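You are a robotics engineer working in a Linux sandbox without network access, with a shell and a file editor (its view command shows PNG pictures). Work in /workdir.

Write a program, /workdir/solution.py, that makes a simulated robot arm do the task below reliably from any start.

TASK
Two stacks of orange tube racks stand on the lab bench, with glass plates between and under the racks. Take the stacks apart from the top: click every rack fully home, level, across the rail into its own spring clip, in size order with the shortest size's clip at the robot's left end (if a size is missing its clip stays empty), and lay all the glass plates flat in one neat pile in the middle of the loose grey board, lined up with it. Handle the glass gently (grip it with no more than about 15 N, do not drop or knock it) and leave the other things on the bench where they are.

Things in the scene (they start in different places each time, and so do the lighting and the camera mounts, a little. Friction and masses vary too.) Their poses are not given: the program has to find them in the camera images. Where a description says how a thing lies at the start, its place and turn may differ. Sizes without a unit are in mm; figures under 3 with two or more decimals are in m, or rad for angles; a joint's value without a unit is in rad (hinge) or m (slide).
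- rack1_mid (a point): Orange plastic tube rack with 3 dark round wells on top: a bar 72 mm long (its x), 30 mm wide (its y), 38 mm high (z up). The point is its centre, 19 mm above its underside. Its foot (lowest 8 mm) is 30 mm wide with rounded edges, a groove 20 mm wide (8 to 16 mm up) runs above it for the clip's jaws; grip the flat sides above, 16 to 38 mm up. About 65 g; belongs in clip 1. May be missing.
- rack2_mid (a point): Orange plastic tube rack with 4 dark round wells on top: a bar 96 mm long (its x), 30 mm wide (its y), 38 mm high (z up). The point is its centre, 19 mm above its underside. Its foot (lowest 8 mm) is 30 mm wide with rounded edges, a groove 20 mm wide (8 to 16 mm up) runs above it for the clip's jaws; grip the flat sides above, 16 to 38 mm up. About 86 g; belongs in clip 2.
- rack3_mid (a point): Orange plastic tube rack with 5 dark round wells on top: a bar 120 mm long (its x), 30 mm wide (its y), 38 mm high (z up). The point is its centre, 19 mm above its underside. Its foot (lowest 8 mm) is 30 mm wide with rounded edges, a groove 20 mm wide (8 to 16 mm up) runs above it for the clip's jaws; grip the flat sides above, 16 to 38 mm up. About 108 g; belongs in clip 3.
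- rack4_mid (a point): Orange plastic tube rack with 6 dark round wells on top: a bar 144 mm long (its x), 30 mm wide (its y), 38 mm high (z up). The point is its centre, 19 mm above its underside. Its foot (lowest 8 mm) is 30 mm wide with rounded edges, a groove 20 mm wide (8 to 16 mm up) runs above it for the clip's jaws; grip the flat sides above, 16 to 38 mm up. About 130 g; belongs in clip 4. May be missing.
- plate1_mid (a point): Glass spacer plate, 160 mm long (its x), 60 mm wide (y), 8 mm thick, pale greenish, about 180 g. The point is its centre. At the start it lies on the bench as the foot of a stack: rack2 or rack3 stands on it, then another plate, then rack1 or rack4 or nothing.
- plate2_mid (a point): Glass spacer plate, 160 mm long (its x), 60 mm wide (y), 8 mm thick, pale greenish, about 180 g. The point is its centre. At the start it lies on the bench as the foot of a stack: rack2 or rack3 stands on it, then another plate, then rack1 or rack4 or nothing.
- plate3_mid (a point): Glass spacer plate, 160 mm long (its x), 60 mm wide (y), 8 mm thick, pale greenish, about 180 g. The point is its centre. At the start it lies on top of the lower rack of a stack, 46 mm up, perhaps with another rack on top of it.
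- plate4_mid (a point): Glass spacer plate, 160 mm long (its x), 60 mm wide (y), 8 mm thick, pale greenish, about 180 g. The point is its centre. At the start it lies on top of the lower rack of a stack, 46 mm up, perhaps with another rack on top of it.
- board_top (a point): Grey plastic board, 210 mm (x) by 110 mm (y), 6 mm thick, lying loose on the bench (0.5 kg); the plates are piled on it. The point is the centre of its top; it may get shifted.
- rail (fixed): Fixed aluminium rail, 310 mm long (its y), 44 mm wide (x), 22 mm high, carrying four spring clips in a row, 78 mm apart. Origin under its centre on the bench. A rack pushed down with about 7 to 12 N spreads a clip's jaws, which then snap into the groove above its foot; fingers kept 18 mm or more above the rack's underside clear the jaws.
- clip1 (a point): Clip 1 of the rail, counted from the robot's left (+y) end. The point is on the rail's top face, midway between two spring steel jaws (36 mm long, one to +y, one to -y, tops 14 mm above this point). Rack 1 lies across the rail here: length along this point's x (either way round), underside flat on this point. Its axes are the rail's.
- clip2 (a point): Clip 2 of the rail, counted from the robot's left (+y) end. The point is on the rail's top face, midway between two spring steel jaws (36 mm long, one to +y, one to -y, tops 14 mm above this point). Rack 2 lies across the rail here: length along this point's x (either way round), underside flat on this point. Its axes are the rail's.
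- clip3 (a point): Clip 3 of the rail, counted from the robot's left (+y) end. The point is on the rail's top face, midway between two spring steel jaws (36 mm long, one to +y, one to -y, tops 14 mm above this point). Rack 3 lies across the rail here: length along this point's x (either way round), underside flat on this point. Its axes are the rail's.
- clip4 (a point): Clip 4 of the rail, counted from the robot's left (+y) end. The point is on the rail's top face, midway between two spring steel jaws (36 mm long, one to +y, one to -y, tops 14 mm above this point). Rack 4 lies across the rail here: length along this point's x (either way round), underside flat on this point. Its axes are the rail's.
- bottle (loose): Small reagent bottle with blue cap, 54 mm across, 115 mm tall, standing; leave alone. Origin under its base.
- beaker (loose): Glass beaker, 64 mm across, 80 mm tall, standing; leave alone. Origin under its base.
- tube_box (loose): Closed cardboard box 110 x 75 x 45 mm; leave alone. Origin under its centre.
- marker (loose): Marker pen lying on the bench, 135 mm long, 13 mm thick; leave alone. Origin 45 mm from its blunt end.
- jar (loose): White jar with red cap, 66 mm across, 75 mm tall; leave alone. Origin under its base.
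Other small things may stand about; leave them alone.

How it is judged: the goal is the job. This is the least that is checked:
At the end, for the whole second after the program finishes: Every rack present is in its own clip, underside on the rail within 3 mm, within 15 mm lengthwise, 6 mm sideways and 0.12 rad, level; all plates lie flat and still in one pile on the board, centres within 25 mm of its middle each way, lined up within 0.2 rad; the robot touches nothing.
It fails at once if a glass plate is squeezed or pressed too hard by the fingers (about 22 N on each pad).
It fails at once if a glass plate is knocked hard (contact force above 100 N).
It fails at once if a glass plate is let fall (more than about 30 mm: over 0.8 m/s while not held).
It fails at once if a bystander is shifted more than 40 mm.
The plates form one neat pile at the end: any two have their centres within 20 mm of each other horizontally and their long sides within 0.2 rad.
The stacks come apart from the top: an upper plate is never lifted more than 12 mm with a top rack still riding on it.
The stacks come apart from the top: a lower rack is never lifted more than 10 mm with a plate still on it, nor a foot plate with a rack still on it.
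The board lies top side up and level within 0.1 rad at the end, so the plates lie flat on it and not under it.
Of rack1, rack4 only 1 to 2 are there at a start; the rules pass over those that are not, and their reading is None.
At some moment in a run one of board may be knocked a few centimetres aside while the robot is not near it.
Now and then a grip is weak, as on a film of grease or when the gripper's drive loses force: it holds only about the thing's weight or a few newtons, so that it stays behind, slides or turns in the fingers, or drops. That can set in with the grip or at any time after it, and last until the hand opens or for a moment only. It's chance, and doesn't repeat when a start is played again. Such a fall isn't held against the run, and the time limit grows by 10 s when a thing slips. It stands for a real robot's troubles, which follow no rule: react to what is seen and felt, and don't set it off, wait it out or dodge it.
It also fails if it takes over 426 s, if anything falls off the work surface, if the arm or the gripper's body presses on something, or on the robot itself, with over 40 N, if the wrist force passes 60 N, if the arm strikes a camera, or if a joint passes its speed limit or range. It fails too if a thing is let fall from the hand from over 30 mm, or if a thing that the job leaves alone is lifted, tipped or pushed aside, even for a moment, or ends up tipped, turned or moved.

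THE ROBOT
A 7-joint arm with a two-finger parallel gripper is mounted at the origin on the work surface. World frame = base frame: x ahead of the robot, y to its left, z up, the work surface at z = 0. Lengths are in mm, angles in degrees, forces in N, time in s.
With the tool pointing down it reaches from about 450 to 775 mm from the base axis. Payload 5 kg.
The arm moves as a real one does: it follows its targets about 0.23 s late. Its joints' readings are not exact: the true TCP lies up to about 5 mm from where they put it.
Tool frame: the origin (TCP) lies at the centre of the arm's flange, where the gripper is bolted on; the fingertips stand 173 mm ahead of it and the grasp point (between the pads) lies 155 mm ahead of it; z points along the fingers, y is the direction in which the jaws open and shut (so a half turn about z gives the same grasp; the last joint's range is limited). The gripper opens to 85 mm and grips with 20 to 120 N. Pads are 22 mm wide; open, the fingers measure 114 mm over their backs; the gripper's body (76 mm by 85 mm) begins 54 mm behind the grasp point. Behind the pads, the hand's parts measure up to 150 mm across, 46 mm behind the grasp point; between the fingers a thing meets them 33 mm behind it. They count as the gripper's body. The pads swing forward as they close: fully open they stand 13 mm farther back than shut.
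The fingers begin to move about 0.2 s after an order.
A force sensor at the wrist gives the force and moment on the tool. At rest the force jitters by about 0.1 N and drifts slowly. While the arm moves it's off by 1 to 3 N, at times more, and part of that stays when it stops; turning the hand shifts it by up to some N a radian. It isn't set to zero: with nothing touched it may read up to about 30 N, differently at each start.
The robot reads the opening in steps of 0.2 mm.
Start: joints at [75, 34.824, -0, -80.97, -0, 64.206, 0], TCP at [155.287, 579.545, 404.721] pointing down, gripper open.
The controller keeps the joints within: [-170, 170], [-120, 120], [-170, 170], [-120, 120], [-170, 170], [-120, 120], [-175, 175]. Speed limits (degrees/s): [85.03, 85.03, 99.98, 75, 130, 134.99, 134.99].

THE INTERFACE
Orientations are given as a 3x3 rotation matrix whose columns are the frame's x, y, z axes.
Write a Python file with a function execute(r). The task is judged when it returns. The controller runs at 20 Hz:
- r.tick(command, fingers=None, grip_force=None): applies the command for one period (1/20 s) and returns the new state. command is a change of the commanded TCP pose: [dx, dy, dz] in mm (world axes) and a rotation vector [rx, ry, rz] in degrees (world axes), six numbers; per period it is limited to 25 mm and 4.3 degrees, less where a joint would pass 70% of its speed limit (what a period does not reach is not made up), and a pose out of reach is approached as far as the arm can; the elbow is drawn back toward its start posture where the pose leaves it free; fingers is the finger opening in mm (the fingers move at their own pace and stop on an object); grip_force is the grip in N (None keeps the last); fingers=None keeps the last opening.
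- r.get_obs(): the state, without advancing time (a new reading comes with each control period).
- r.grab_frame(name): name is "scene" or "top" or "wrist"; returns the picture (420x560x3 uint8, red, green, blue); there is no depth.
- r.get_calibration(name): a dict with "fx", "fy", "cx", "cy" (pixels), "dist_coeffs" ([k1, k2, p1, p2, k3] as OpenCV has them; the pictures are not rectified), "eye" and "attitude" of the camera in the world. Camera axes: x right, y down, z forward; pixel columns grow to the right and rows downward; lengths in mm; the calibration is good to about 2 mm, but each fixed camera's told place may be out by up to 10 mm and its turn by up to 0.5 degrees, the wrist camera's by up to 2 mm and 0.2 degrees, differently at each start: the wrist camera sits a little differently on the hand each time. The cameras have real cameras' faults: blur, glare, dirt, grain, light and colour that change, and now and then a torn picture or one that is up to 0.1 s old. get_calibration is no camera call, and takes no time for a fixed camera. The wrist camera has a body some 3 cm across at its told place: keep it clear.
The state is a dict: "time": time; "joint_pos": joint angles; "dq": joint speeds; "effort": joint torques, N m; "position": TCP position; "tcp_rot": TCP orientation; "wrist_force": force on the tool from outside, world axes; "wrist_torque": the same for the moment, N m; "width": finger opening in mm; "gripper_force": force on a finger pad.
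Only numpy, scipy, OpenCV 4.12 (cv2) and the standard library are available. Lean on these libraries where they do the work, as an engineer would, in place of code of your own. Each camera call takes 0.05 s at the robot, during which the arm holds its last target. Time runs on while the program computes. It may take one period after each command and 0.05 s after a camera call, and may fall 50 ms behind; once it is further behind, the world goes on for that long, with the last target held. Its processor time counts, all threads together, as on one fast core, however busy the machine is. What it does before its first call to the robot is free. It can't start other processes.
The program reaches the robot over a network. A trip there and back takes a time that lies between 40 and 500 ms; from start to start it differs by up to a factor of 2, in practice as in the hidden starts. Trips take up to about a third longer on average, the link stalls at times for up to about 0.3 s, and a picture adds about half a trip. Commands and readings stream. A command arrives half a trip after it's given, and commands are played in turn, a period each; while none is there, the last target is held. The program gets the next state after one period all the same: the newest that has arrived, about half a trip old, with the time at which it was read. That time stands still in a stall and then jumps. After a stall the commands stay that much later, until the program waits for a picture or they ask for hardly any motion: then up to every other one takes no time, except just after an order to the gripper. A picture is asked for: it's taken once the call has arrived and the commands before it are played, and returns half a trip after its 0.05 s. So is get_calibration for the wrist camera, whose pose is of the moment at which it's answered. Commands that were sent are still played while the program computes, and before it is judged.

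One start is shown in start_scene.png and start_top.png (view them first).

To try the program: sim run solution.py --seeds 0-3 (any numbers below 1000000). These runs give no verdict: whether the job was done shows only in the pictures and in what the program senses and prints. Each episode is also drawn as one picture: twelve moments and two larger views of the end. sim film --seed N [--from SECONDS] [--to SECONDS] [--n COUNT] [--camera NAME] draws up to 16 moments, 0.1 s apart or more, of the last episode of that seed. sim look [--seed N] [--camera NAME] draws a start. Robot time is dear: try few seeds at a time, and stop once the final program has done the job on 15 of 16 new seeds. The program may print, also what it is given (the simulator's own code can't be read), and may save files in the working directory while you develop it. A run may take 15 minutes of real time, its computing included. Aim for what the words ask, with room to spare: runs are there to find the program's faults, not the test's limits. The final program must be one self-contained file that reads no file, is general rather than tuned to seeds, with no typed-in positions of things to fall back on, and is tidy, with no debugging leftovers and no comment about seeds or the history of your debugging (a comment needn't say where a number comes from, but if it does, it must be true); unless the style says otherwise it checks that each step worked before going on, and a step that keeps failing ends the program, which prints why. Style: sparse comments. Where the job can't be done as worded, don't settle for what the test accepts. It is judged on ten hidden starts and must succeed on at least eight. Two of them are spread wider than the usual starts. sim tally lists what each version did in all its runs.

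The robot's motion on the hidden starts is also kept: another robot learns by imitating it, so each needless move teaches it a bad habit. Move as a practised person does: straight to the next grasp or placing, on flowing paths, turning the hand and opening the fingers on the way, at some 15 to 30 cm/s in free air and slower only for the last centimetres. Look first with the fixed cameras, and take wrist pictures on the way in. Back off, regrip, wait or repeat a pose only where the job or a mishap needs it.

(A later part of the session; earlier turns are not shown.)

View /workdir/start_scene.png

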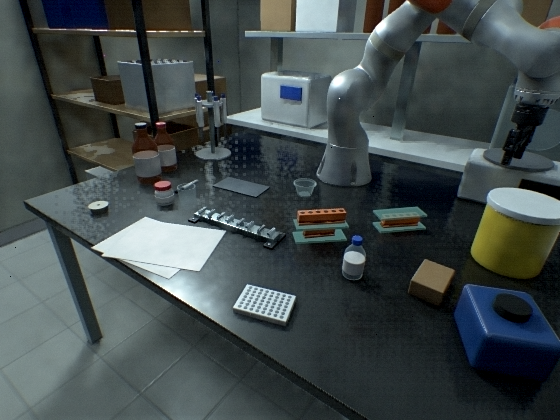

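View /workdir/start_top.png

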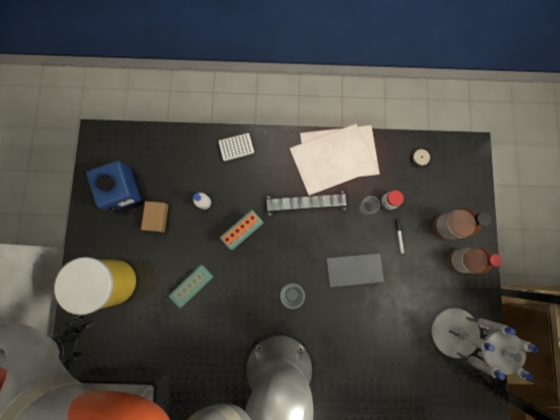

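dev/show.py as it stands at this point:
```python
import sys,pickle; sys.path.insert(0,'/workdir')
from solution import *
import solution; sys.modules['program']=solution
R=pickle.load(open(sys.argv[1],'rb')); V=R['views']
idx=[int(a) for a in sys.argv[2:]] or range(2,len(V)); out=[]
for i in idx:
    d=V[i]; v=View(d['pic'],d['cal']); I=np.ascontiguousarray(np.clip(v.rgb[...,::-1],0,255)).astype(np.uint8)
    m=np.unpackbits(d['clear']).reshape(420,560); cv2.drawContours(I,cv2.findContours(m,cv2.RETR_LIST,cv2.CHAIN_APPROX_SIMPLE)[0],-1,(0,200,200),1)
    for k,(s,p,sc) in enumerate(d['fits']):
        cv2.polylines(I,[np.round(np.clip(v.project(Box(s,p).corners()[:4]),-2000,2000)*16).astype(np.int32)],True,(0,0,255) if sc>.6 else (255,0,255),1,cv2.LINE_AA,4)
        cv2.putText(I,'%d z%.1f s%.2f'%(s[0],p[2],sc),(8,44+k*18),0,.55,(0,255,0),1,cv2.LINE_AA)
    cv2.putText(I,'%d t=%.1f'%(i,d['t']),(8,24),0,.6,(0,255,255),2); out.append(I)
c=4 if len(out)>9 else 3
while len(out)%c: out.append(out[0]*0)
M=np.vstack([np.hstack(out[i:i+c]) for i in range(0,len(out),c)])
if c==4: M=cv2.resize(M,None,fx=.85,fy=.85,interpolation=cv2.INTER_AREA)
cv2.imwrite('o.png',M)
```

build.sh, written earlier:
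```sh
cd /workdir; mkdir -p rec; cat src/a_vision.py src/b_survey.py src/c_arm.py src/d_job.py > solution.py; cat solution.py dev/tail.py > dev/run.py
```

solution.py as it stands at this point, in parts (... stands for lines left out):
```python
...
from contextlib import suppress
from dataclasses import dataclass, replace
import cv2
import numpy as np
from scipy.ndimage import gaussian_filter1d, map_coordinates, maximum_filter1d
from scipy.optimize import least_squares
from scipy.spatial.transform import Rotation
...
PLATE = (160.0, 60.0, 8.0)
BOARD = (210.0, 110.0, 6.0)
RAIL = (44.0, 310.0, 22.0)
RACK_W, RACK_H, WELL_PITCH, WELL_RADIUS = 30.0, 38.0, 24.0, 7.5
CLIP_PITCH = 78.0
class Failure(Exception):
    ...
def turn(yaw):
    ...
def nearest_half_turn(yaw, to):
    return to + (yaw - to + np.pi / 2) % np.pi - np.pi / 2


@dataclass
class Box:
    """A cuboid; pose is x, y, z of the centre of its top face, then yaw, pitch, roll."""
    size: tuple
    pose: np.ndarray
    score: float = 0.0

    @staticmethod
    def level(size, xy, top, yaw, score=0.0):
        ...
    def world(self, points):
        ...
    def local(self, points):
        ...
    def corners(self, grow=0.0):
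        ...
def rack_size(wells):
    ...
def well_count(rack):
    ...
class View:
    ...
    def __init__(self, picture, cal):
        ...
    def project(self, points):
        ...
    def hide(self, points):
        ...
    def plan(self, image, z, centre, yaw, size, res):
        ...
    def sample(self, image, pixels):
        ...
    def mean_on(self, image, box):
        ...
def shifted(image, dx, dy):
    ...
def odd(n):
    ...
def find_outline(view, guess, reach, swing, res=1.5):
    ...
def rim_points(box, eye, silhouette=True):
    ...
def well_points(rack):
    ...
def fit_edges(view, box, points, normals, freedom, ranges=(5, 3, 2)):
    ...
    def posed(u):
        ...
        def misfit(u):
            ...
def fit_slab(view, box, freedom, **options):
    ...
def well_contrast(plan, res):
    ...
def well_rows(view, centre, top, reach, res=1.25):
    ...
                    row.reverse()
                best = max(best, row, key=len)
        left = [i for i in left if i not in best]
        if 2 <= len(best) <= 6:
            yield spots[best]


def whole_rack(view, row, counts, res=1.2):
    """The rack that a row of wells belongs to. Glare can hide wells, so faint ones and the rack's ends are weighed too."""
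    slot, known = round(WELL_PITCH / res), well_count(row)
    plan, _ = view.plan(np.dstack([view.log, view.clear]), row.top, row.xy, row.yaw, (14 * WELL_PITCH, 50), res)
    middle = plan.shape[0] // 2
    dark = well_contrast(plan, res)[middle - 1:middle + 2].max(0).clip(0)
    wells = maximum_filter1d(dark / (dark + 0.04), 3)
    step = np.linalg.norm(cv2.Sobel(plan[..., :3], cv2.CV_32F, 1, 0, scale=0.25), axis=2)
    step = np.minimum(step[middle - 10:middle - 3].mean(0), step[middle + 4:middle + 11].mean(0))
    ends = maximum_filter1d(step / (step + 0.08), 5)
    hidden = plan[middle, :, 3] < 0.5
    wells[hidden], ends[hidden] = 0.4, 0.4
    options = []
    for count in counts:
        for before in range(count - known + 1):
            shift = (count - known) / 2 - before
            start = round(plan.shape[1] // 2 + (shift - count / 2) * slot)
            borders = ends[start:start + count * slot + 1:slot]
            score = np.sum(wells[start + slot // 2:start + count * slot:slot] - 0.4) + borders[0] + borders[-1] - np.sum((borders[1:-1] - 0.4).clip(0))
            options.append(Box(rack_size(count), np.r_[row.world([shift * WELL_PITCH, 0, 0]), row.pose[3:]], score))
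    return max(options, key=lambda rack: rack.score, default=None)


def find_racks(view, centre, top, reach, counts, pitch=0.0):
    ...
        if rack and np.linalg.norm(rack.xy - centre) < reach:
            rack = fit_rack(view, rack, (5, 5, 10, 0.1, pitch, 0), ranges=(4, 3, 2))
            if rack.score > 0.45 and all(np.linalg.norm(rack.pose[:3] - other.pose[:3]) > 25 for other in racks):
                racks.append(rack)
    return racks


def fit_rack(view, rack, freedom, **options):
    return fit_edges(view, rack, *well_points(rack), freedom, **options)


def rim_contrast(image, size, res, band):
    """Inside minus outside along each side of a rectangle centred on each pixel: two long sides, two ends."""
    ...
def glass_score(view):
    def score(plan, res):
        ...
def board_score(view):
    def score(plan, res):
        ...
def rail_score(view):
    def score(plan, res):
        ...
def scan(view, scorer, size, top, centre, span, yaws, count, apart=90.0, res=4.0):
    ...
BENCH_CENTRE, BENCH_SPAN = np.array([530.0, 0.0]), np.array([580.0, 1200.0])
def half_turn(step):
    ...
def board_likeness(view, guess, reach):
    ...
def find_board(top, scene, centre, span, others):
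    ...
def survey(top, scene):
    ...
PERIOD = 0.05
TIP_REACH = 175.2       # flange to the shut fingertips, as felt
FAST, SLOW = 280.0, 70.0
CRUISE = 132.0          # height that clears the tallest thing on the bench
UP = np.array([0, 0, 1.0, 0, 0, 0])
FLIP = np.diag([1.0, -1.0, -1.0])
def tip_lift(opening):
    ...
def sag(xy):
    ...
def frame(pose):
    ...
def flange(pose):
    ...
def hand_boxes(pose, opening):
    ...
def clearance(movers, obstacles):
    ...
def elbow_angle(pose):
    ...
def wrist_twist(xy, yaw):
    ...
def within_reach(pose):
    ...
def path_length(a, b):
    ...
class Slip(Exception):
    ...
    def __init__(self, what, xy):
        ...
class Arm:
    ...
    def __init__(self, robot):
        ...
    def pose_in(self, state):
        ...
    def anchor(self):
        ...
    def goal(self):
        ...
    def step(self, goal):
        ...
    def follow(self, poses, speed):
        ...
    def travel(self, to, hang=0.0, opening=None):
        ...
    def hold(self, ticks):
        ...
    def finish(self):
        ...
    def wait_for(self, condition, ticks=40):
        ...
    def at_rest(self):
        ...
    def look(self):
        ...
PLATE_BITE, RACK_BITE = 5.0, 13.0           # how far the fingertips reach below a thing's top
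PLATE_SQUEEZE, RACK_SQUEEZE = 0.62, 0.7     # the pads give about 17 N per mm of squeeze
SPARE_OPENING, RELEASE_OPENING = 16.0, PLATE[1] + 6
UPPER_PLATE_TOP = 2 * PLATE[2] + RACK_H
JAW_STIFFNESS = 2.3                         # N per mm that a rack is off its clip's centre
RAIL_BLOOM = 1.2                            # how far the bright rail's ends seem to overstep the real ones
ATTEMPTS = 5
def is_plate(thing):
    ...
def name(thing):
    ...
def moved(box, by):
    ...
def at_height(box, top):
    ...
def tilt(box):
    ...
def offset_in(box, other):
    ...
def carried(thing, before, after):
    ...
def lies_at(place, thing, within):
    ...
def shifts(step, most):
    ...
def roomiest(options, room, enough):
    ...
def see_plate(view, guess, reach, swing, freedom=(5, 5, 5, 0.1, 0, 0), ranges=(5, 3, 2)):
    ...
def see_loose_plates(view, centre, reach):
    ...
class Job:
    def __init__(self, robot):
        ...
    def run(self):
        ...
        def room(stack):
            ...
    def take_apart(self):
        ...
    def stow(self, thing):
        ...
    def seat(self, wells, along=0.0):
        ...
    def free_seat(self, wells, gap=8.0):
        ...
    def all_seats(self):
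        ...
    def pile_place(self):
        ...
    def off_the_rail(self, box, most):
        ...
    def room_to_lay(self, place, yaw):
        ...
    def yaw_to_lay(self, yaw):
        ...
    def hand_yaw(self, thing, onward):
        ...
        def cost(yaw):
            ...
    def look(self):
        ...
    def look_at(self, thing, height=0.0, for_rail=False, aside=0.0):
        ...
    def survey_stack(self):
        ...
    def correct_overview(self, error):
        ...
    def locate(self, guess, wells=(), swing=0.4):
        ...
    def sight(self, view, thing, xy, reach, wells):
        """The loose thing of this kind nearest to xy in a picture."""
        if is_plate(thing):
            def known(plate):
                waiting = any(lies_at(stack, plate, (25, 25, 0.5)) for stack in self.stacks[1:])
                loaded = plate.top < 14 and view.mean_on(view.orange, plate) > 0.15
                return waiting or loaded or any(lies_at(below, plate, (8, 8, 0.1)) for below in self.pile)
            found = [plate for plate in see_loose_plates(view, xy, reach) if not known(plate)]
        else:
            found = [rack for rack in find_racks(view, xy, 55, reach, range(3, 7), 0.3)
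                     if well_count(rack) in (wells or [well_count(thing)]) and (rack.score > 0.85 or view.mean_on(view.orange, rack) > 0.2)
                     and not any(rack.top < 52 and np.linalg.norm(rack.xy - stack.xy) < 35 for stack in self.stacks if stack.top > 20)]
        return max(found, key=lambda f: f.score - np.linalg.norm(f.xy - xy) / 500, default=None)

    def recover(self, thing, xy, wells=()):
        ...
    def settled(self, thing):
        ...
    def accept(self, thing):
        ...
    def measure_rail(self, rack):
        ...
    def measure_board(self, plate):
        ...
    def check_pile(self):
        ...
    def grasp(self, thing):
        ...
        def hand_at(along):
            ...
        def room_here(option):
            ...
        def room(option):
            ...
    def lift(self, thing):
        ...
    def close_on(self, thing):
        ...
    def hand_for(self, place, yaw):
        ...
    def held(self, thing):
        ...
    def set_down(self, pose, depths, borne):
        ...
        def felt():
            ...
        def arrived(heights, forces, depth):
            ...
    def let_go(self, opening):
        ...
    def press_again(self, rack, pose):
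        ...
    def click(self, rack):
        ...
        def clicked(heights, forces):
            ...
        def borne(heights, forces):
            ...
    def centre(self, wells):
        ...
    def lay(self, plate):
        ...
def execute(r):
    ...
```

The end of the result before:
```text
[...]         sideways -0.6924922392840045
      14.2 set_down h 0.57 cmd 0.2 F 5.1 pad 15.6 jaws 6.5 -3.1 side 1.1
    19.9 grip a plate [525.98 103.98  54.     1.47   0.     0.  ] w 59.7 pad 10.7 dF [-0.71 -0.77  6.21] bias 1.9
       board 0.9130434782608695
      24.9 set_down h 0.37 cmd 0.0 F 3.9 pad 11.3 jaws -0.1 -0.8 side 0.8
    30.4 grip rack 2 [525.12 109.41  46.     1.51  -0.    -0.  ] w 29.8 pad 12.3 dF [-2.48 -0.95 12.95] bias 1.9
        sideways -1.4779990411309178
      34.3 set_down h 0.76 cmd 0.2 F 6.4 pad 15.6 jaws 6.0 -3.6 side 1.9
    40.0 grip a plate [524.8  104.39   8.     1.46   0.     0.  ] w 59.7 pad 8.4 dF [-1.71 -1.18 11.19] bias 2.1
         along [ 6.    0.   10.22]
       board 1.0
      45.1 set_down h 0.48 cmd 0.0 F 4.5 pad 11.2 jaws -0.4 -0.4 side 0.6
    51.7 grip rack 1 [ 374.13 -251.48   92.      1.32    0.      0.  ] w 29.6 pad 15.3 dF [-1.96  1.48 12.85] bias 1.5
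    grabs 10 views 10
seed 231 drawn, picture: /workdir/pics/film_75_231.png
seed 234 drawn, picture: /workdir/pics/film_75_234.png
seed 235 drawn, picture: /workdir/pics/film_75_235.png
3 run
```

```bash
cd /workdir && python dev/show.py rec/ebe36cc2.pkl 2 3 9 && cp o.png a.png && python dev/show.py rec/990da13d.pkl 2 3 9 && cp o.png b.png && python dev/show.py rec/65ef28d4.pkl 9 10 13 && python -c "
import cv2,numpy as np
cv2.imwrite('o.png',np.vstack([cv2.imread(f) for f in ('a.png','b.png','o.png')]))"
```

View /workdir/o.png

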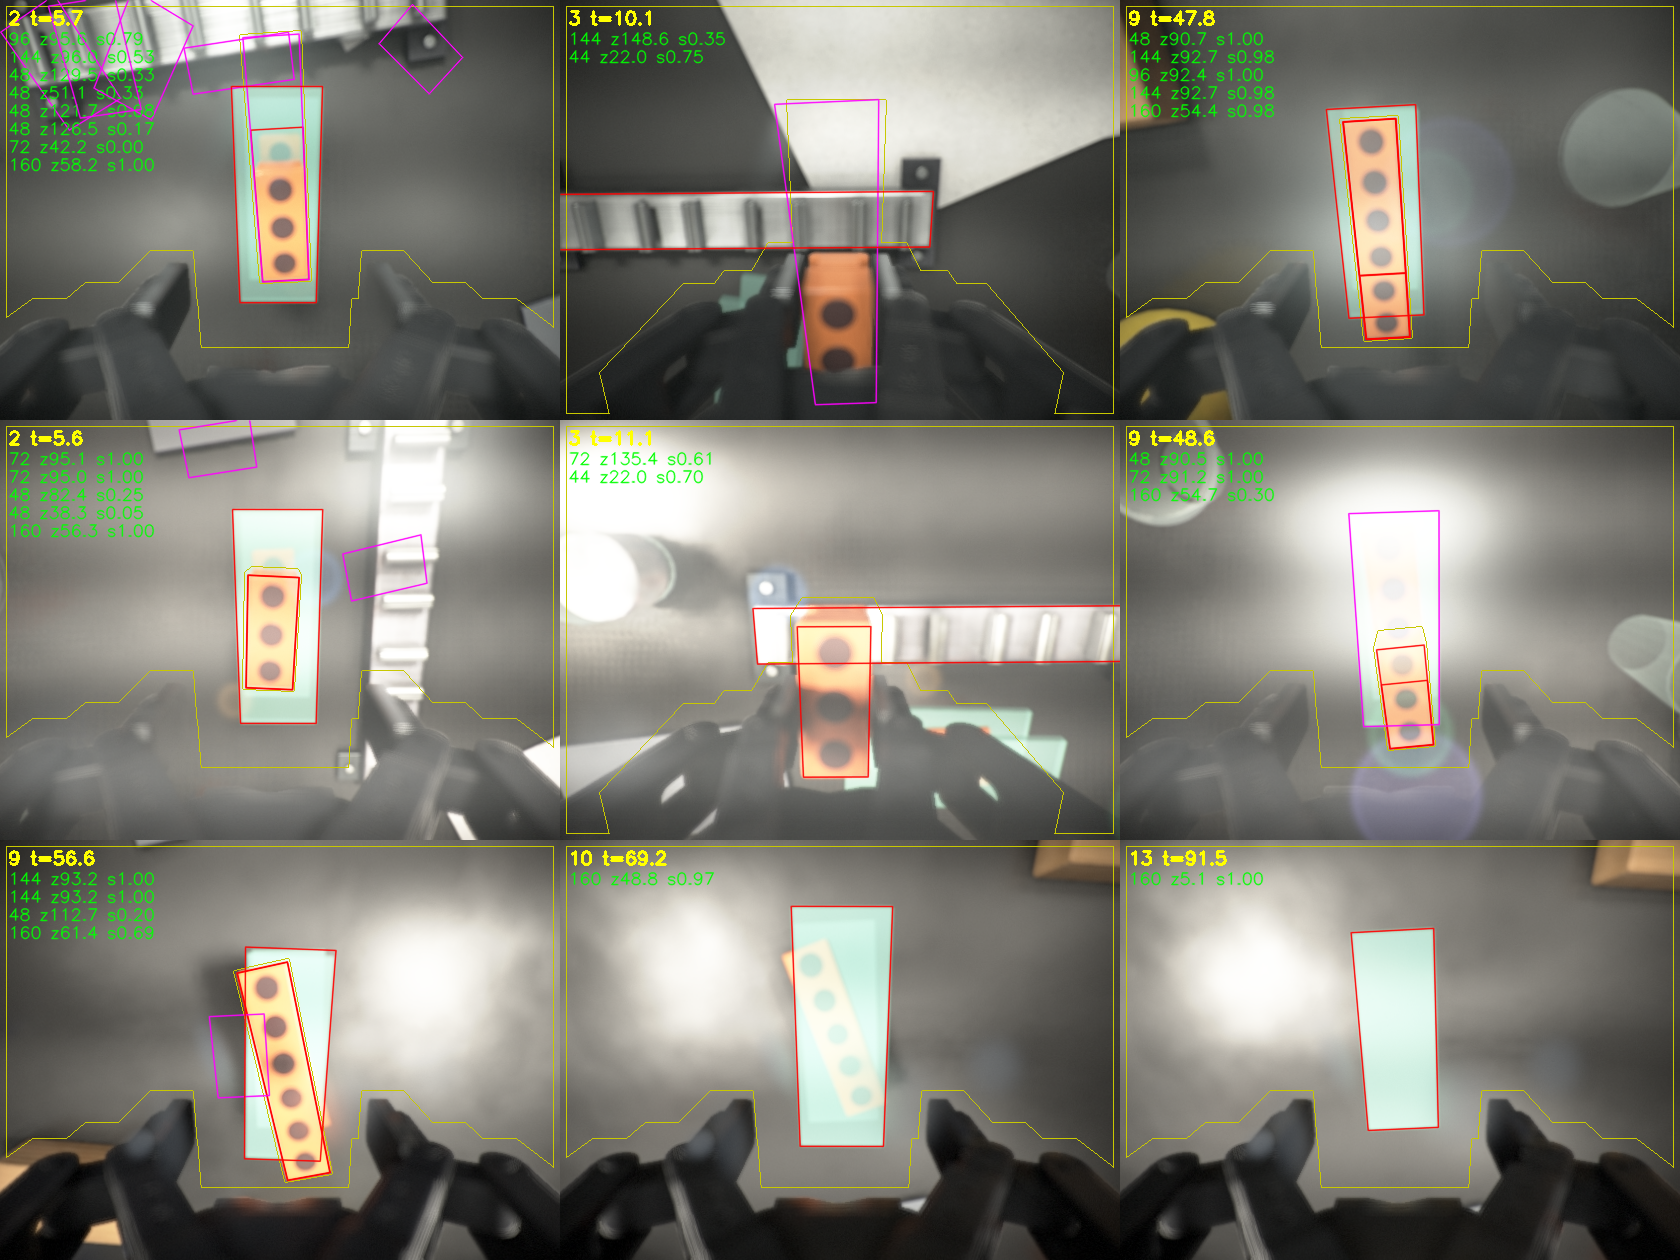

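```bash
cd /workdir && cat > dev/mkset.py <<'E'
import sys,pickle,glob,os; sys.path.insert(0,'/workdir')
from solution import *
import solution; sys.modules['program']=solution
out=[]
for f in sorted(glob.glob('rec/*.pkl'),key=os.path.getmtime):
    try: R=pickle.load(open(f,'rb'))
    except Exception as e: print(f,e); continue
    for i,v in enumerate(R['views']):
        if i<2 or 'n' not in v: continue
        pose,op,o=R['ticks'][v['n']-1][:3]
        if o['gripper_force']>1: continue
        racks=[x for x in v['fits'] if x[0][1]==30 and x[2]>.45 and x[0][0]>=72]
        c=pose[:2]+12*turn(pose[3])[:,0]
        kind='top' if abs(pose[2]-150)<1 else 'low' if abs(pose[2]-122)<1 and op<50 else None
        if not kind: continue
        racks=[x for x in racks if np.linalg.norm(x[1][:2]-c)<60 and (x[1][2]>74)==(kind=='top')]
        pl=[x for x in v['fits'] if x[0]==PLATE and x[2]>.5]
        truth=racks[-1] if racks else None
        out.append(dict(id=f[4:8]+'.%d'%i,kind=kind,pic=v['pic'],cal=v['cal'],clear=v['clear'],c=c,old=truth,plate=pl[-1] if pl else None))
        print(out[-1]['id'],kind,truth and (truth[0][0]/24,round(truth[2],2),np.round(Box(*truth).local(np.r_[c,0])[:2]),round(truth[1][2],1)),pl and truth and (np.round(Box(*truth).local(pl[-1][1][:3])),round(pl[-1][2],2)))
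pickle.dump(out,open('dev/set.pk','wb')); print(len(out))
E
python dev/mkset.py | sed 's/np.float64//g;s/array//g'
```

```text
23b0.2 top (6.0, (0.98), ([-12., -11.]), (96.7)) (([ -0.,   1., -39.]), (1.0))
23b0.6 low (5.0, (1.0), ([-3., -2.]), (46.9)) []
23b0.9 top None None
23b0.11 low (4.0, (1.0), ([-2.,  1.]), (46.7)) []
faef.2 top (6.0, (1.0), ([15.,  0.]), (93.6)) (([ -5.,   0., -38.]), (1.0))
faef.7 low (5.0, (1.0), ([-1., -2.]), (45.9)) []
faef.10 top (3.0, (1.0), ([ -1., -21.]), (92.6)) (([  2.,  -4., -39.]), (0.94))
faef.14 low (4.0, (1.0), ([ 7., -1.]), (46.9)) []
71dd.2 top None None
71dd.4 low (5.0, (1.0), ([-4., -1.]), (47.8)) []
71dd.8 top (3.0, (1.0), ([ 5., -1.]), (93.8)) (([  0.,   2., -39.]), (1.0))
71dd.11 low (4.0, (1.0), ([-2.,  3.]), (46.7)) []
d9c2.2 top (3.0, (1.0), ([ 7., -3.]), (94.7)) (([  2.,  -4., -39.]), (1.0))
d9c2.9 low (4.0, (1.0), ([2., 1.]), (47.2)) []
0ea4.2 top (3.0, (1.0), ([-3., -2.]), (95.0)) (([  4.,   1., -38.]), (1.0))
0ea4.7 low (4.0, (1.0), ([ 2., -1.]), (46.8)) []
0ea4.15 top (6.0, (1.0), ([ 3., 10.]), (93.3)) (([  4.,   1., -39.]), (1.0))
0ea4.17 low (6.0, (1.0), ([1., 1.]), (37.9)) []
0ea4.22 low (5.0, (1.0), ([-6., -1.]), (47.3)) []
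df90.2 top None None
df90.4 low (5.0, (0.98), ([ 0., -1.]), (44.0)) []
df90.8 top (3.0, (1.0), ([2., 3.]), (92.4)) (([ -3.,  -3., -40.]), (1.0))
df90.11 low (4.0, (1.0), ([ 5., -3.]), (47.0)) []
c11d.2 top (6.0, (1.0), ([ 1., 14.]), (95.3)) (([  4.,  -4., -39.]), (0.98))
c11d.6 low (5.0, (0.74), ([ 2., -0.]), (49.1)) []
c11d.9 top (3.0, (1.0), ([-15.,  10.]), (93.0)) (([ -7.,  -2., -42.]), (0.92))
c11d.12 low (4.0, (0.79), ([-6., -2.]), (47.9)) []
dc3e.2 top (3.0, (1.0), ([ 9., 14.]), (95.9)) (([  3.,   3., -39.]), (0.98))
dc3e.9 low (4.0, (0.48), ([-12.,  26.]), (34.1)) []
dc3e.16 top None None
dc3e.18 low (4.0, (1.0), ([ 1., -3.]), (46.3)) []
3312.2 top (3.0, (1.0), ([-21., -16.]), (96.0)) (([ -9.,  -1., -40.]), (1.0))
0c7b.2 top (3.0, (1.0), ([-18.,   9.]), (93.8)) (([ -4.,   1., -39.]), (1.0))
0c7b.6 low (5.0, (1.0), ([-2.,  1.]), (47.6)) []
0c7b.9 top (6.0, (1.0), ([-12.,   1.]), (93.7)) (([ -0.,   4., -39.]), (1.0))
0c7b.12 low (4.0, (1.0), ([ 4., -2.]), (47.0)) []
422b.2 top None None
422b.4 low (4.0, (1.0), ([-2., -0.]), (46.9)) []
422b.8 top (3.0, (1.0), ([4., 4.]), (95.3)) (([  8.,   0., -38.]), (0.98))
422b.11 low (5.0, (1.0), ([1., 3.]), (45.9)) []
64f8.2 top None None
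64f8.5 low (4.0, (1.0), ([9., 3.]), (47.4)) []
64f8.9 top (6.0, (1.0), ([3., 3.]), (92.7)) (([  0.,  -1., -40.]), (0.99))
64f8.12 low (5.0, (1.0), ([ 7., -1.]), (47.9)) []
829f.2 top (6.0, (1.0), ([ 2., 13.]), (92.9)) (([  6.,   0., -40.]), (1.0))
829f.6 low (4.0, (1.0), ([-7., -4.]), (47.5)) []
829f.9 top (3.0, (1.0), ([11., -1.]), (93.1)) (([  5.,  -3., -39.]), (0.98))
829f.12 low (5.0, (1.0), ([3., 1.]), (47.5)) []
6092.2 top (3.0, (1.0), ([-1., -0.]), (95.5)) (([ -3.,   2., -40.]), (0.99))
6092.6 low (4.0, (1.0), ([-3., -2.]), (48.1)) []
6092.9 top None None
6092.11 low (5.0, (1.0), ([0., 3.]), (46.8)) []
1421.2 top None None
1421.4 low (4.0, (1.0), ([10., -3.]), (47.8)) []
1421.8 top (6.0, (0.98), ([6., 1.]), (94.1)) (([  2.,  -3., -39.]), (1.0))
1421.11 low (5.0, (1.0), ([ 3., -2.]), (47.2)) []
20dd.2 top (6.0, (0.93), ([-5.,  8.]), (94.1)) (([  5.,   2., -40.]), (1.0))
20dd.6 low (5.0, (0.97), ([-6., -3.]), (47.7)) []
20dd.9 top None None
20dd.11 low (4.0, (1.0), ([5., 2.]), (47.3)) []
2117.2 top (6.0, (1.0), ([-6., -3.]), (94.0)) (([ -7.,   0., -40.]), (1.0))
2117.6 low (4.0, (1.0), ([-4., -0.]), (47.7)) []
2117.10 top (3.0, (1.0), ([-6.,  0.]), (94.0)) (([ -7.,   6., -40.]), (1.0))
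2117.13 low (5.0, (1.0), ([-3.,  1.]), (47.6)) []
527d.2 top (6.0, (1.0), ([-9.,  1.]), (94.9)) (([ -1.,   4., -41.]), (0.95))
527d.6 low (4.0, (1.0), ([9., 1.]), (48.2)) []
527d.9 top (3.0, (1.0), ([-13.,   5.]), (94.5)) (([ -9.,  -1., -40.]), (0.86))
527d.12 low (5.0, (1.0), ([-1., -0.]), (48.2)) []
87c1.2 top None None
87c1.4 low (4.0, (1.0), ([-3., -5.]), (47.9)) []
87c1.8 top (3.0, (1.0), ([ 9., -5.]), (93.4)) (([  9.,  -6., -39.]), (1.0))
87c1.11 low (5.0, (1.0), ([-5.,  4.]), (47.4)) []
a14f.2 top (6.0, (0.97), ([15.,  1.]), (93.6)) (([  0.,  -4., -40.]), (1.0))
a14f.6 low (4.0, (1.0), ([ 4., -0.]), (47.7)) []
a14f.9 top (3.0, (1.0), ([6., 2.]), (94.4)) (([  9.,   3., -39.]), (0.88))
a14f.12 low (5.0, (1.0), ([4., 1.]), (46.7)) []
d4c0.2 top (6.0, (1.0), ([-20.,   9.]), (95.4)) (([  8.,   1., -39.]), (1.0))
d4c0.6 low (4.0, (1.0), ([-9., -4.]), (46.9)) []
d4c0.9 top (3.0, (1.0), ([7., 5.]), (92.6)) (([  3.,   3., -39.]), (1.0))
d4c0.12 low (5.0, (1.0), ([5., 3.]), (46.9)) []
97b2.2 top (3.0, (1.0), ([1., 5.]), (94.1)) (([  2.,   2., -39.]), (1.0))
97b2.6 low (4.0, (1.0), ([0., 1.]), (47.5)) []
97b2.9 top (6.0, (1.0), ([11., -6.]), (94.3)) (([  6.,  -2., -39.]), (1.0))
97b2.12 low (5.0, (1.0), ([0., 2.]), (47.2)) []
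d776.2 top None None
d776.4 low (4.0, (1.0), ([ 2., -0.]), (46.6)) []
d776.8 top (6.0, (0.98), ([ 15., -13.]), (93.2)) (([  7.,  -9., -38.]), (0.98))
d776.11 low (5.0, (1.0), ([ 2., -2.]), (46.4)) []
a47b.2 top (3.0, (1.0), ([  5., -10.]), (93.7)) (([  7.,   3., -39.]), (1.0))
a47b.6 low (4.0, (1.0), ([ 0., -1.]), (47.5)) []
a47b.9 top (6.0, (1.0), ([ -6., -19.]), (94.4)) (([ -3.,  -2., -40.]), (1.0))
a47b.12 low (5.0, (1.0), ([-5., -1.]), (47.7)) []
f9d6.2 top (6.0, (1.0), ([-2.,  5.]), (93.7)) (([ -3.,   1., -39.]), (0.99))
f9d6.6 low (4.0, (1.0), ([-6.,  1.]), (47.2)) []
f9d6.9 top (3.0, (1.0), ([-6., -0.]), (93.8)) (([ -3.,   0., -38.]), (0.98))
f9d6.12 low (5.0, (1.0), ([2., 1.]), (46.2)) []
a286.2 top (6.0, (0.94), ([-9.,  1.]), (93.8)) (([  3.,   2., -38.]), (0.88))
a286.6 low (5.0, (1.0), ([ 1., -1.]), (46.5)) []
a286.9 top (3.0, (1.0), ([-12.,   7.]), (92.9)) (([ -5.,   1., -38.]), (1.0))
a286.12 low (4.0, (1.0), ([-2., -2.]), (44.5)) []
ebe3.2 top (6.0, (0.53), ([27., -1.]), (96.0)) (([ 30.,  -3., -38.]), (1.0))
ebe3.6 low (4.0, (1.0), ([ 0., -3.]), (46.1)) []
ebe3.9 top (6.0, (0.98), ([-15.,  13.]), (92.7)) (([ -0.,  -3., -38.]), (0.98))
990d.2 top (3.0, (1.0), ([-1.,  5.]), (95.0)) (([  4.,   4., -39.]), (1.0))
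990d.6 low (4.0, (1.0), ([5., 1.]), (47.0)) []
990d.9 top (3.0, (1.0), ([45., -0.]), (91.2)) []
65ef.2 top (3.0, (1.0), ([ 2., -2.]), (92.8)) (([ -2.,  -1., -40.]), (1.0))
65ef.6 low (4.0, (1.0), ([-3., -2.]), (47.1)) []
65ef.9 top (6.0, (1.0), ([20.,  1.]), (93.2)) (([  2.,   0., -32.]), (0.69))
65ef.12 low (5.0, (1.0), ([2., 2.]), (44.4)) []
110
```

```bash
cd /workdir && cp solution.py dev/v25.py && python - <<'E'
exec(open('dev/ed.py').read())
sub(A,"    score: float = 0.0\n","    score: float = 0.0\n    lead: float = 0.0       # how far a rack's count of wells is ahead of the next best reading\n")
between(A,"def whole_rack(","def fit_rack(",'''def whole_rack(view, row, counts, centre, spread, res=1.2):
    """The rack that a row of wells belongs to. Glare can hide wells and those under glass can join the row,
    so faint wells, the rack's ends and its distance from the expected centre are all weighed."""
    slot, known = round(WELL_PITCH / res), well_count(row)
    plan, _ = view.plan(np.dstack([view.log, view.clear]), row.top, row.xy, row.yaw, (14 * WELL_PITCH, 50), res)
    middle = plan.shape[0] // 2
    dark = well_contrast(plan, res)[middle - 1:middle + 2].max(0).clip(0)
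    wells = maximum_filter1d(dark / (dark + 0.04), 3)
    step = np.linalg.norm(cv2.Sobel(plan[..., :3], cv2.CV_32F, 1, 0, scale=0.25), axis=2)
    step = np.minimum(step[middle - 10:middle - 3].mean(0), step[middle + 4:middle + 11].mean(0))
    ends = maximum_filter1d(step / (step + 0.08), 5)
    hidden, bleached = plan[middle, :, 3] < 0.5, plan[middle, :, :3].mean(1) > np.log(255)
    for evidence in (wells, ends):
        evidence[hidden] = 0.4
        evidence[bleached] = np.maximum(evidence[bleached], 0.4)
    options = []
    for count in counts:
        for before in range(min(count - known, 0) - 1, max(count - known, 0) + 2):
            shift = (count - known) / 2 - before
            start = round(plan.shape[1] // 2 + (shift - count / 2) * slot)
            borders = ends[start:start + count * slot + 1:slot]
            score = np.sum(wells[start + slot // 2:start + count * slot:slot] - 0.4) + borders[0] + borders[-1] - np.sum((borders[1:-1] - 0.4).clip(0))
            score -= np.log1p(((shift * WELL_PITCH - row.local([*centre, row.top])[0]) / spread) ** 2)
            options.append(Box(rack_size(count), np.r_[row.world([shift * WELL_PITCH, 0, 0]), row.pose[3:]], score))
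    best, second = sorted(options, key=lambda rack: -rack.score)[:2]
    return replace(best, lead=best.score - second.score)


def find_racks(view, centre, top, reach, counts, spread=np.inf, pitch=0.0):
    """Upright racks with any of the given numbers of wells, the surest first; pitch is the slant they may have."""
    racks = []
    for spots in well_rows(view, centre, top, reach):
        span = spots[-1] - spots[0]
        middle = view.eye + (np.r_[spots.mean(0), top] - view.eye) * WELL_PITCH * (len(spots) - 1) / np.linalg.norm(span)
        row = fit_rack(view, Box.level(rack_size(len(spots)), middle[:2], middle[2], np.arctan2(span[1], span[0])), (5, 5, 10, 0.1, 0, 0))
        rack = whole_rack(view, row, counts, centre, spread) if row.score > (0.33 if pitch else 0.5) else None
        if rack and np.linalg.norm(rack.xy - centre) < reach:
            rack = fit_rack(view, rack, (5, 5, 10, 0.1, pitch, 0), ranges=(4, 3, 2))
            if rack.score > 0.45 and all(np.linalg.norm(rack.pose[:3] - other.pose[:3]) > 25 for other in racks):
                racks.append(rack)
    return sorted(racks, key=lambda rack: -rack.lead)


''')
sub(D,"range(3, 7), 0.3)","range(3, 7), pitch=0.3)")
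E
sh dev/build.sh; cat > dev/t11.py <<'E'
import sys,pickle; sys.path.insert(0,'/workdir')
import solution; sys.modules['program']=solution
from solution import *
from multiprocessing import Pool
S=pickle.load(open('dev/set.pk','rb')); FIX={'ebe3.2':(3,-36),'990d.9':(6,36)}
def one(a):
    k,seed=a; d=S[k]
    if d['id'] in('0ea4.17','dc3e.9'): return
    t=Box(*d['old']) if d['old'] else None
    if d['id'] in FIX:
        n,s=FIX[d['id']]; s=abs(s)*np.sign(t.local(np.r_[d['c'],0])[0]); t=Box(rack_size(n),np.r_[t.world([s,0,0]),t.pose[3:]])
    pic=d['pic']
    if seed:
        rng=np.random.default_rng(seed*1000+k); y,x=np.mgrid[:420,:560]
        g=rng.uniform(120,330)*np.exp(-((x-rng.uniform(230,330))**2+(y-rng.uniform(60,330))**2)/2/rng.uniform(35,80)**2)
        pic=np.clip(pic+g[...,None],0,255).astype(np.uint8)
    v=View(pic,d['cal']); v.clear=np.unpackbits(d['clear']).reshape(420,560).astype(np.float32)
    if d['kind']=='top':
        if d['old']:
            h=View(pic,d['cal']); h.hide(Box(*d['old']).corners(2)); v.clear[(h.clear==0)&(np.mgrid[:420,:560][0]<345)&(np.mgrid[:420,:560][0]>6)]=1
        r=[r for r in find_racks(v,d['c'],92,75,(3,6),22) if r.top>74]
    else: r=[r for r in find_racks(v,d['c'],46,70,(4,5),14) if abs(r.top-46)<5.5]
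    if not r: return d['id'],seed,d['kind'],'none' if t else 'empty',0,0
    r=r[0]; ok=t is not None and r.size==t.size and np.linalg.norm(r.xy-t.xy)<6
    return d['id'],seed,d['kind'],'ok' if ok else 'WRONG',r.lead,r.score
with Pool() as p: R=[r for r in p.map(one,[(k,s) for s in range(7) for k in range(len(S))]) if r]
for g in (0,1):
  for kind in('top','low'):
    X=[r for r in R if (r[1]>0)==g and r[2]==kind]
    L=np.array([r[4] for r in X if r[3]=='ok'])
    print('glare',g,kind,len(X),'ok',len(L),'none',sum(r[3]=='none' for r in X),'lead pct',np.percentile(L,[0,3,10,25,50]).round(2),'wrong',[(r[0],r[1],round(r[4],2),round(r[5],2)) for r in X if r[3]=='WRONG'])
print([r for r in R if r[0] in FIX and r[1]==0])
E
python dev/t11.py | sed 's/np.float64//g;s/np.float32//g'
```

```text
glare 0 top 56 ok 45 none 0 lead pct [0.46 0.85 1.45 1.95 2.33] wrong []
glare 0 low 52 ok 52 none 0 lead pct [0.41 0.85 1.   1.21 1.36] wrong []
glare 1 top 336 ok 162 none 105 lead pct [0.05 0.24 0.64 0.9  1.31] wrong [('0c7b.2', 1, (0.1), (0.48)), ('3312.2', 4, (0.29), (0.5)), ('ebe3.2', 5, (0.42), (0.5))]
glare 1 low 312 ok 166 none 133 lead pct [0.01 0.06 0.16 0.42 0.68] wrong [('64f8.5', 2, (0.32), (0.8)), ('20dd.6', 2, (0.08), (0.5)), ('faef.14', 3, (0.11), (0.66)), ('64f8.5', 3, (0.36), (0.56)), ('64f8.12', 3, (0.16), (0.62)), ('faef.14', 4, (0.11), (0.8)), ('64f8.5', 4, (0.33), (0.58)), ('829f.6', 4, (0.05), (0.58)), ('0ea4.22', 5, (0.0), (0.79)), ('829f.6', 5, (0.06), (0.6)), ('64f8.5', 6, (0.32), (0.67)), ('64f8.12', 6, (0.13), (0.67)), ('d4c0.6', 6, (0.29), (0.6))]
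[('ebe3.2', 0, 'top', 'ok', (0.826064825610223), (1.0)), ('990d.9', 0, 'top', 'ok', (1.3497190217535449), (0.8333333333333334))]
```

```bash
cd /workdir && ls -t pics/film_*_234.png; cp $(ls -t pics/film_*_234.png | tail -1) o2.png
```

View /workdir/o2.png

```text
pics/film_75_234.png
pics/film_72_234.png
```

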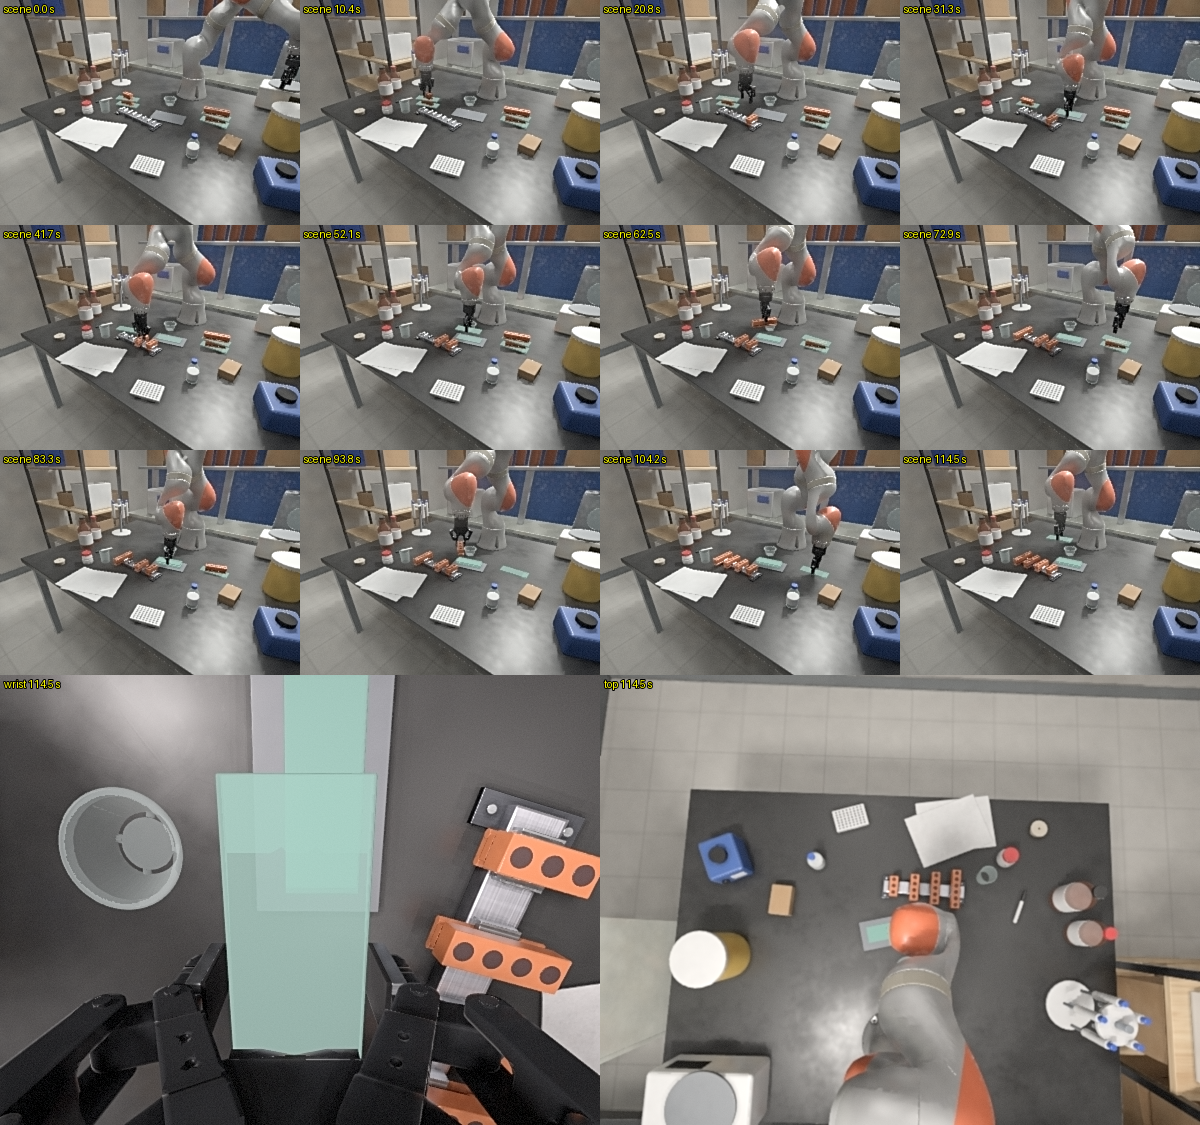

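```bash
cd /workdir && cat > dev/t12.py <<'E'
import sys,pickle; sys.path.insert(0,'/workdir')
import solution; sys.modules['program']=solution
from solution import *
for f in ('65ef28d4','a286da66','f9d6c5a6'):
  R=pickle.load(open(f'rec/{f}.pkl','rb'))
  for i,d in enumerate(R['views'][:-1]):
    if i<2 or not d['fits'] or d['fits'][0][0]!=BOARD: continue
    b=at_height(Box(*d['fits'][0]),6); out=[]
    for fz in (1,4):
      for e in (-8,-5,-3,0,3,5,8):
        v=View(d['pic'],dict(d['cal'],eye=d['cal']['eye']-[0,0,e])); v.clear=np.unpackbits(d['clear']).reshape(420,560).astype(np.float32)
        o=fit_slab(v,find_outline(v,b,80,.2,2.0),(5,5,fz,.05,0,0),ranges=(9,4,2)); out.append('%.1f/%-2.0f'%(o.score,np.linalg.norm(o.xy-b.xy)))
      out.append('|')
    print(f[:4],i,'%.1f'%d['fits'][0][1][2],' '.join(out))
E
python dev/t12.py
```

```text
65ef 5 6.1 0.9/0  0.9/1  0.9/0  0.9/0  0.4/0  0.9/3  0.6/3  | 0.9/0  0.9/0  0.8/0  0.1/0  0.5/0  0.7/3  0.0/3  |
65ef 8 6.2 1.0/2  1.0/0  1.0/0  1.0/0  1.0/0  0.7/0  0.9/2  | 1.0/0  1.0/0  1.0/0  1.0/0  1.0/0  1.0/0  1.0/1  |
65ef 11 5.8 0.9/1  1.0/0  1.0/0  1.0/0  0.3/0  0.0/3  0.8/2  | 1.0/0  1.0/0  1.0/0  1.0/0  1.0/0  1.0/0  0.0/3  |
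65ef 14 5.7 0.5/1  1.0/0  1.0/0  1.0/0  0.9/0  1.0/2  0.0/4  | 1.0/0  1.0/0  1.0/0  1.0/0  1.0/0  1.0/0  1.0/0  |
a286 5 5.5 0.5/3  0.8/0  1.0/0  1.0/0  1.0/0  0.5/1  0.9/2  | 1.0/0  1.0/0  1.0/0  1.0/0  1.0/0  1.0/0  0.8/2  |
a286 8 5.8 0.8/4  0.1/2  1.0/1  1.0/0  1.0/1  0.7/2  0.9/2  | 0.8/4  1.0/2  1.0/1  1.0/0  1.0/0  1.0/0  0.9/2  |
a286 11 4.2 0.0/0  1.0/0  1.0/0  1.0/0  1.0/0  0.8/2  0.8/2  | 1.0/0  1.0/0  1.0/0  1.0/0  1.0/0  1.0/0  0.8/2  |
a286 14 5.0 0.5/3  1.0/0  1.0/0  1.0/0  1.0/0  0.0/1  0.8/2  | 1.0/0  1.0/0  1.0/0  1.0/0  1.0/0  1.0/0  1.0/0  |
a286 15 6.9 1.0/0  1.0/0  1.0/0  1.0/0  1.0/0  1.0/0  1.0/0  | 1.0/0  1.0/0  1.0/0  1.0/0  1.0/0  1.0/0  1.0/0  |
f9d6 5 6.9 0.5/3  1.0/0  0.8/0  1.0/0  1.0/0  0.5/1  1.0/2  | 1.0/0  1.0/0  1.0/0  1.0/0  1.0/0  1.0/0  1.0/0  |
f9d6 8 9.1 0.8/4  0.8/3  1.0/0  1.0/0  1.0/0  0.6/0  0.1/4  | 0.8/3  1.0/0  1.0/0  1.0/0  1.0/0  0.9/0  1.0/0  |
f9d6 11 6.3 0.5/2  0.9/0  0.9/0  1.0/0  0.7/0  0.5/2  1.0/0  | 0.9/0  1.0/0  1.0/0  1.0/0  1.0/0  1.0/0  0.9/1  |
f9d6 14 6.1 1.0/0  1.0/0  1.0/0  1.0/0  0.9/0  0.0/2  0.9/2  | 1.0/0  1.0/0  1.0/0  1.0/0  1.0/0  1.0/0  1.0/0  |
```

```bash
cd /workdir && cat > dev/t12.py <<'E'
import sys,pickle,glob,os; sys.path.insert(0,'/workdir')
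import solution; sys.modules['program']=solution
from solution import *
from multiprocessing import Pool
V=[]
for f in sorted(glob.glob('rec/*.pkl'),key=os.path.getmtime)[-22:]:
  R=pickle.load(open(f,'rb'))
  V+=[(f[4:8],i,d) for i,d in enumerate(R['views'][:-1]) if i>1 and d['fits'] and d['fits'][0][0]==BOARD and d['fits'][0][2]>.5]
CF=[(1,(9,4,2)),(4,(9,4,2)),(4,(9,6,4,2)),(4,(12,8,5,3,2)),(8,(9,6,4,2)),(2.5,(12,8,5,3,2))]
def one(k):
    f,i,d=V[k]; b=at_height(Box(*d['fits'][0]),6); out=[]
    for e in (-6,-3,0,3,6):
        v=View(d['pic'],dict(d['cal'],eye=d['cal']['eye']-[0,0,e])); v.clear=np.unpackbits(d['clear']).reshape(420,560).astype(np.float32)
        g=find_outline(v,b,80,.2,2.0)
        out.append([(o.score,np.linalg.norm(o.xy-b.xy)) for o in (fit_slab(v,g,(5,5,fz,.05,0,0),ranges=r) for fz,r in CF)])
    return out
with Pool() as p: A=np.array(p.map(one,range(len(V))))
print(len(V))
for c,cf in enumerate(CF): print(cf,'fail',(A[:,:,c,0]<=.5).sum(0),'off>3',((A[:,:,c,0]>.5)&(A[:,:,c,1]>3)).sum(0),'max',np.where(A[:,:,c,0]>.5,A[:,:,c,1],0).max().round(1))
print([(V[k][:2],A[k,:,3,0].round(1)) for k in range(len(V)) if A[k,:,3,0].min()<=.5])
E
python dev/t12.py
```

```text
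82
(1, (9, 4, 2)) fail [33  5  0  3 18] off>3 [6 0 0 1 4] max 12.8
(4, (9, 4, 2)) fail [2 3 3 2 0] off>3 [1 0 0 1 4] max 11.8
(4, (9, 6, 4, 2)) fail [6 5 2 3 3] off>3 [1 0 0 1 3] max 11.8
(4, (12, 8, 5, 3, 2)) fail [ 7  5  4  4 12] off>3 [1 0 0 1 1] max 11.6
(8, (9, 6, 4, 2)) fail [4 4 4 3 3] off>3 [2 0 0 0 2] max 9.4
(2.5, (12, 8, 5, 3, 2)) fail [16  5  2  4 18] off>3 [1 0 0 1 2] max 12.7
[(('dc3e', 14), array([1., 1., 1., 1., 0.])), (('dc3e', 17), array([1. , 1. , 1. , 1. , 0.2])), (('0c7b', 5), array([0.5, 0.6, 0.8, 0.2, 0. ])), (('422b', 7), array([0., 0., 0., 0., 0.])), (('64f8', 3), array([0.6, 0. , 0. , 0. , 0. ])), (('829f', 14), array([0., 1., 1., 1., 1.])), (('6092', 8), array([0. , 0.7, 0.8, 1. , 1. ])), (('1421', 7), array([0. , 0.3, 1. , 1. , 1. ])), (('1421', 10), array([0. , 0.6, 1. , 1. , 1. ])), (('2117', 12), array([0., 0., 0., 0., 0.])), (('a14f', 8), array([1. , 1. , 1. , 0.9, 0. ])), (('a14f', 11), array([1., 1., 1., 1., 0.])), (('97b2', 11), array([1. , 1. , 1. , 0.9, 0.5])), (('f9d6', 8), array([1. , 1. , 1. , 0.9, 0.1])), (('f9d6', 11), array([1. , 1. , 1. , 0.9, 0.1])), (('990d', 8), array([0., 0., 1., 1., 1.])), (('65ef', 5), array([0.9, 0.6, 0. , 0.9, 0. ]))]
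```

```bash
cd /workdir && sed -i 's/^CF=.*/CF=[(1,(9,4,2)),(4,(9,4,2)),(4,(5,3,2)),(4,(6,4,3,2)),(6,(5,4,3,2))]/' dev/t12.py && sed -i '$d' dev/t12.py && cat >> dev/t12.py <<'E'
for combo in ((0,1),(0,2),(0,3),(1,2),(0,1,2),(0,4)):
    B=A[:,:,combo]; B=np.take_along_axis(B,B[...,0].argmax(2)[...,None,None],2)[:,:,0]
    print(combo,'fail',(B[...,0]<=.5).sum(0),'off>3',((B[...,0]>.5)&(B[...,1]>3)).sum(0),'max',np.where(B[...,0]>.5,B[...,1],0).max(0).round(1))
E
python dev/t12.py
```

```text
82
(1, (9, 4, 2)) fail [33  5  0  3 18] off>3 [6 0 0 1 4] max 12.8
(4, (9, 4, 2)) fail [2 3 3 2 0] off>3 [1 0 0 1 4] max 11.8
(4, (5, 3, 2)) fail [18  4  4  2  5] off>3 [3 0 0 2 4] max 11.8
(4, (6, 4, 3, 2)) fail [10  3  4  3  5] off>3 [4 0 0 2 3] max 12.0
(6, (5, 4, 3, 2)) fail [6 4 4 5 7] off>3 [5 0 0 1 5] max 10.7
(0, 1) fail [2 0 0 1 0] off>3 [5 0 0 1 4] max [ 3.9  2.7  0.1  4.6 12.8]
(0, 2) fail [12  1  0  1  1] off>3 [8 0 0 2 5] max [ 3.9  2.7  1.5  4.6 12.8]
(0, 3) fail [7 1 0 0 0] off>3 [8 0 0 2 4] max [ 3.9  2.7  0.1  4.6 12.8]
(1, 2) fail [2 1 2 1 0] off>3 [1 0 0 2 4] max [ 3.2  2.8  1.9  4.  11.8]
(0, 1, 2) fail [2 0 0 0 0] off>3 [5 0 0 2 4] max [ 3.9  2.7  1.5  4.6 12.8]
(0, 4) fail [3 1 0 1 2] off>3 [9 0 0 1 5] max [ 5.3  2.7  2.8  4.6 12.8]
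```

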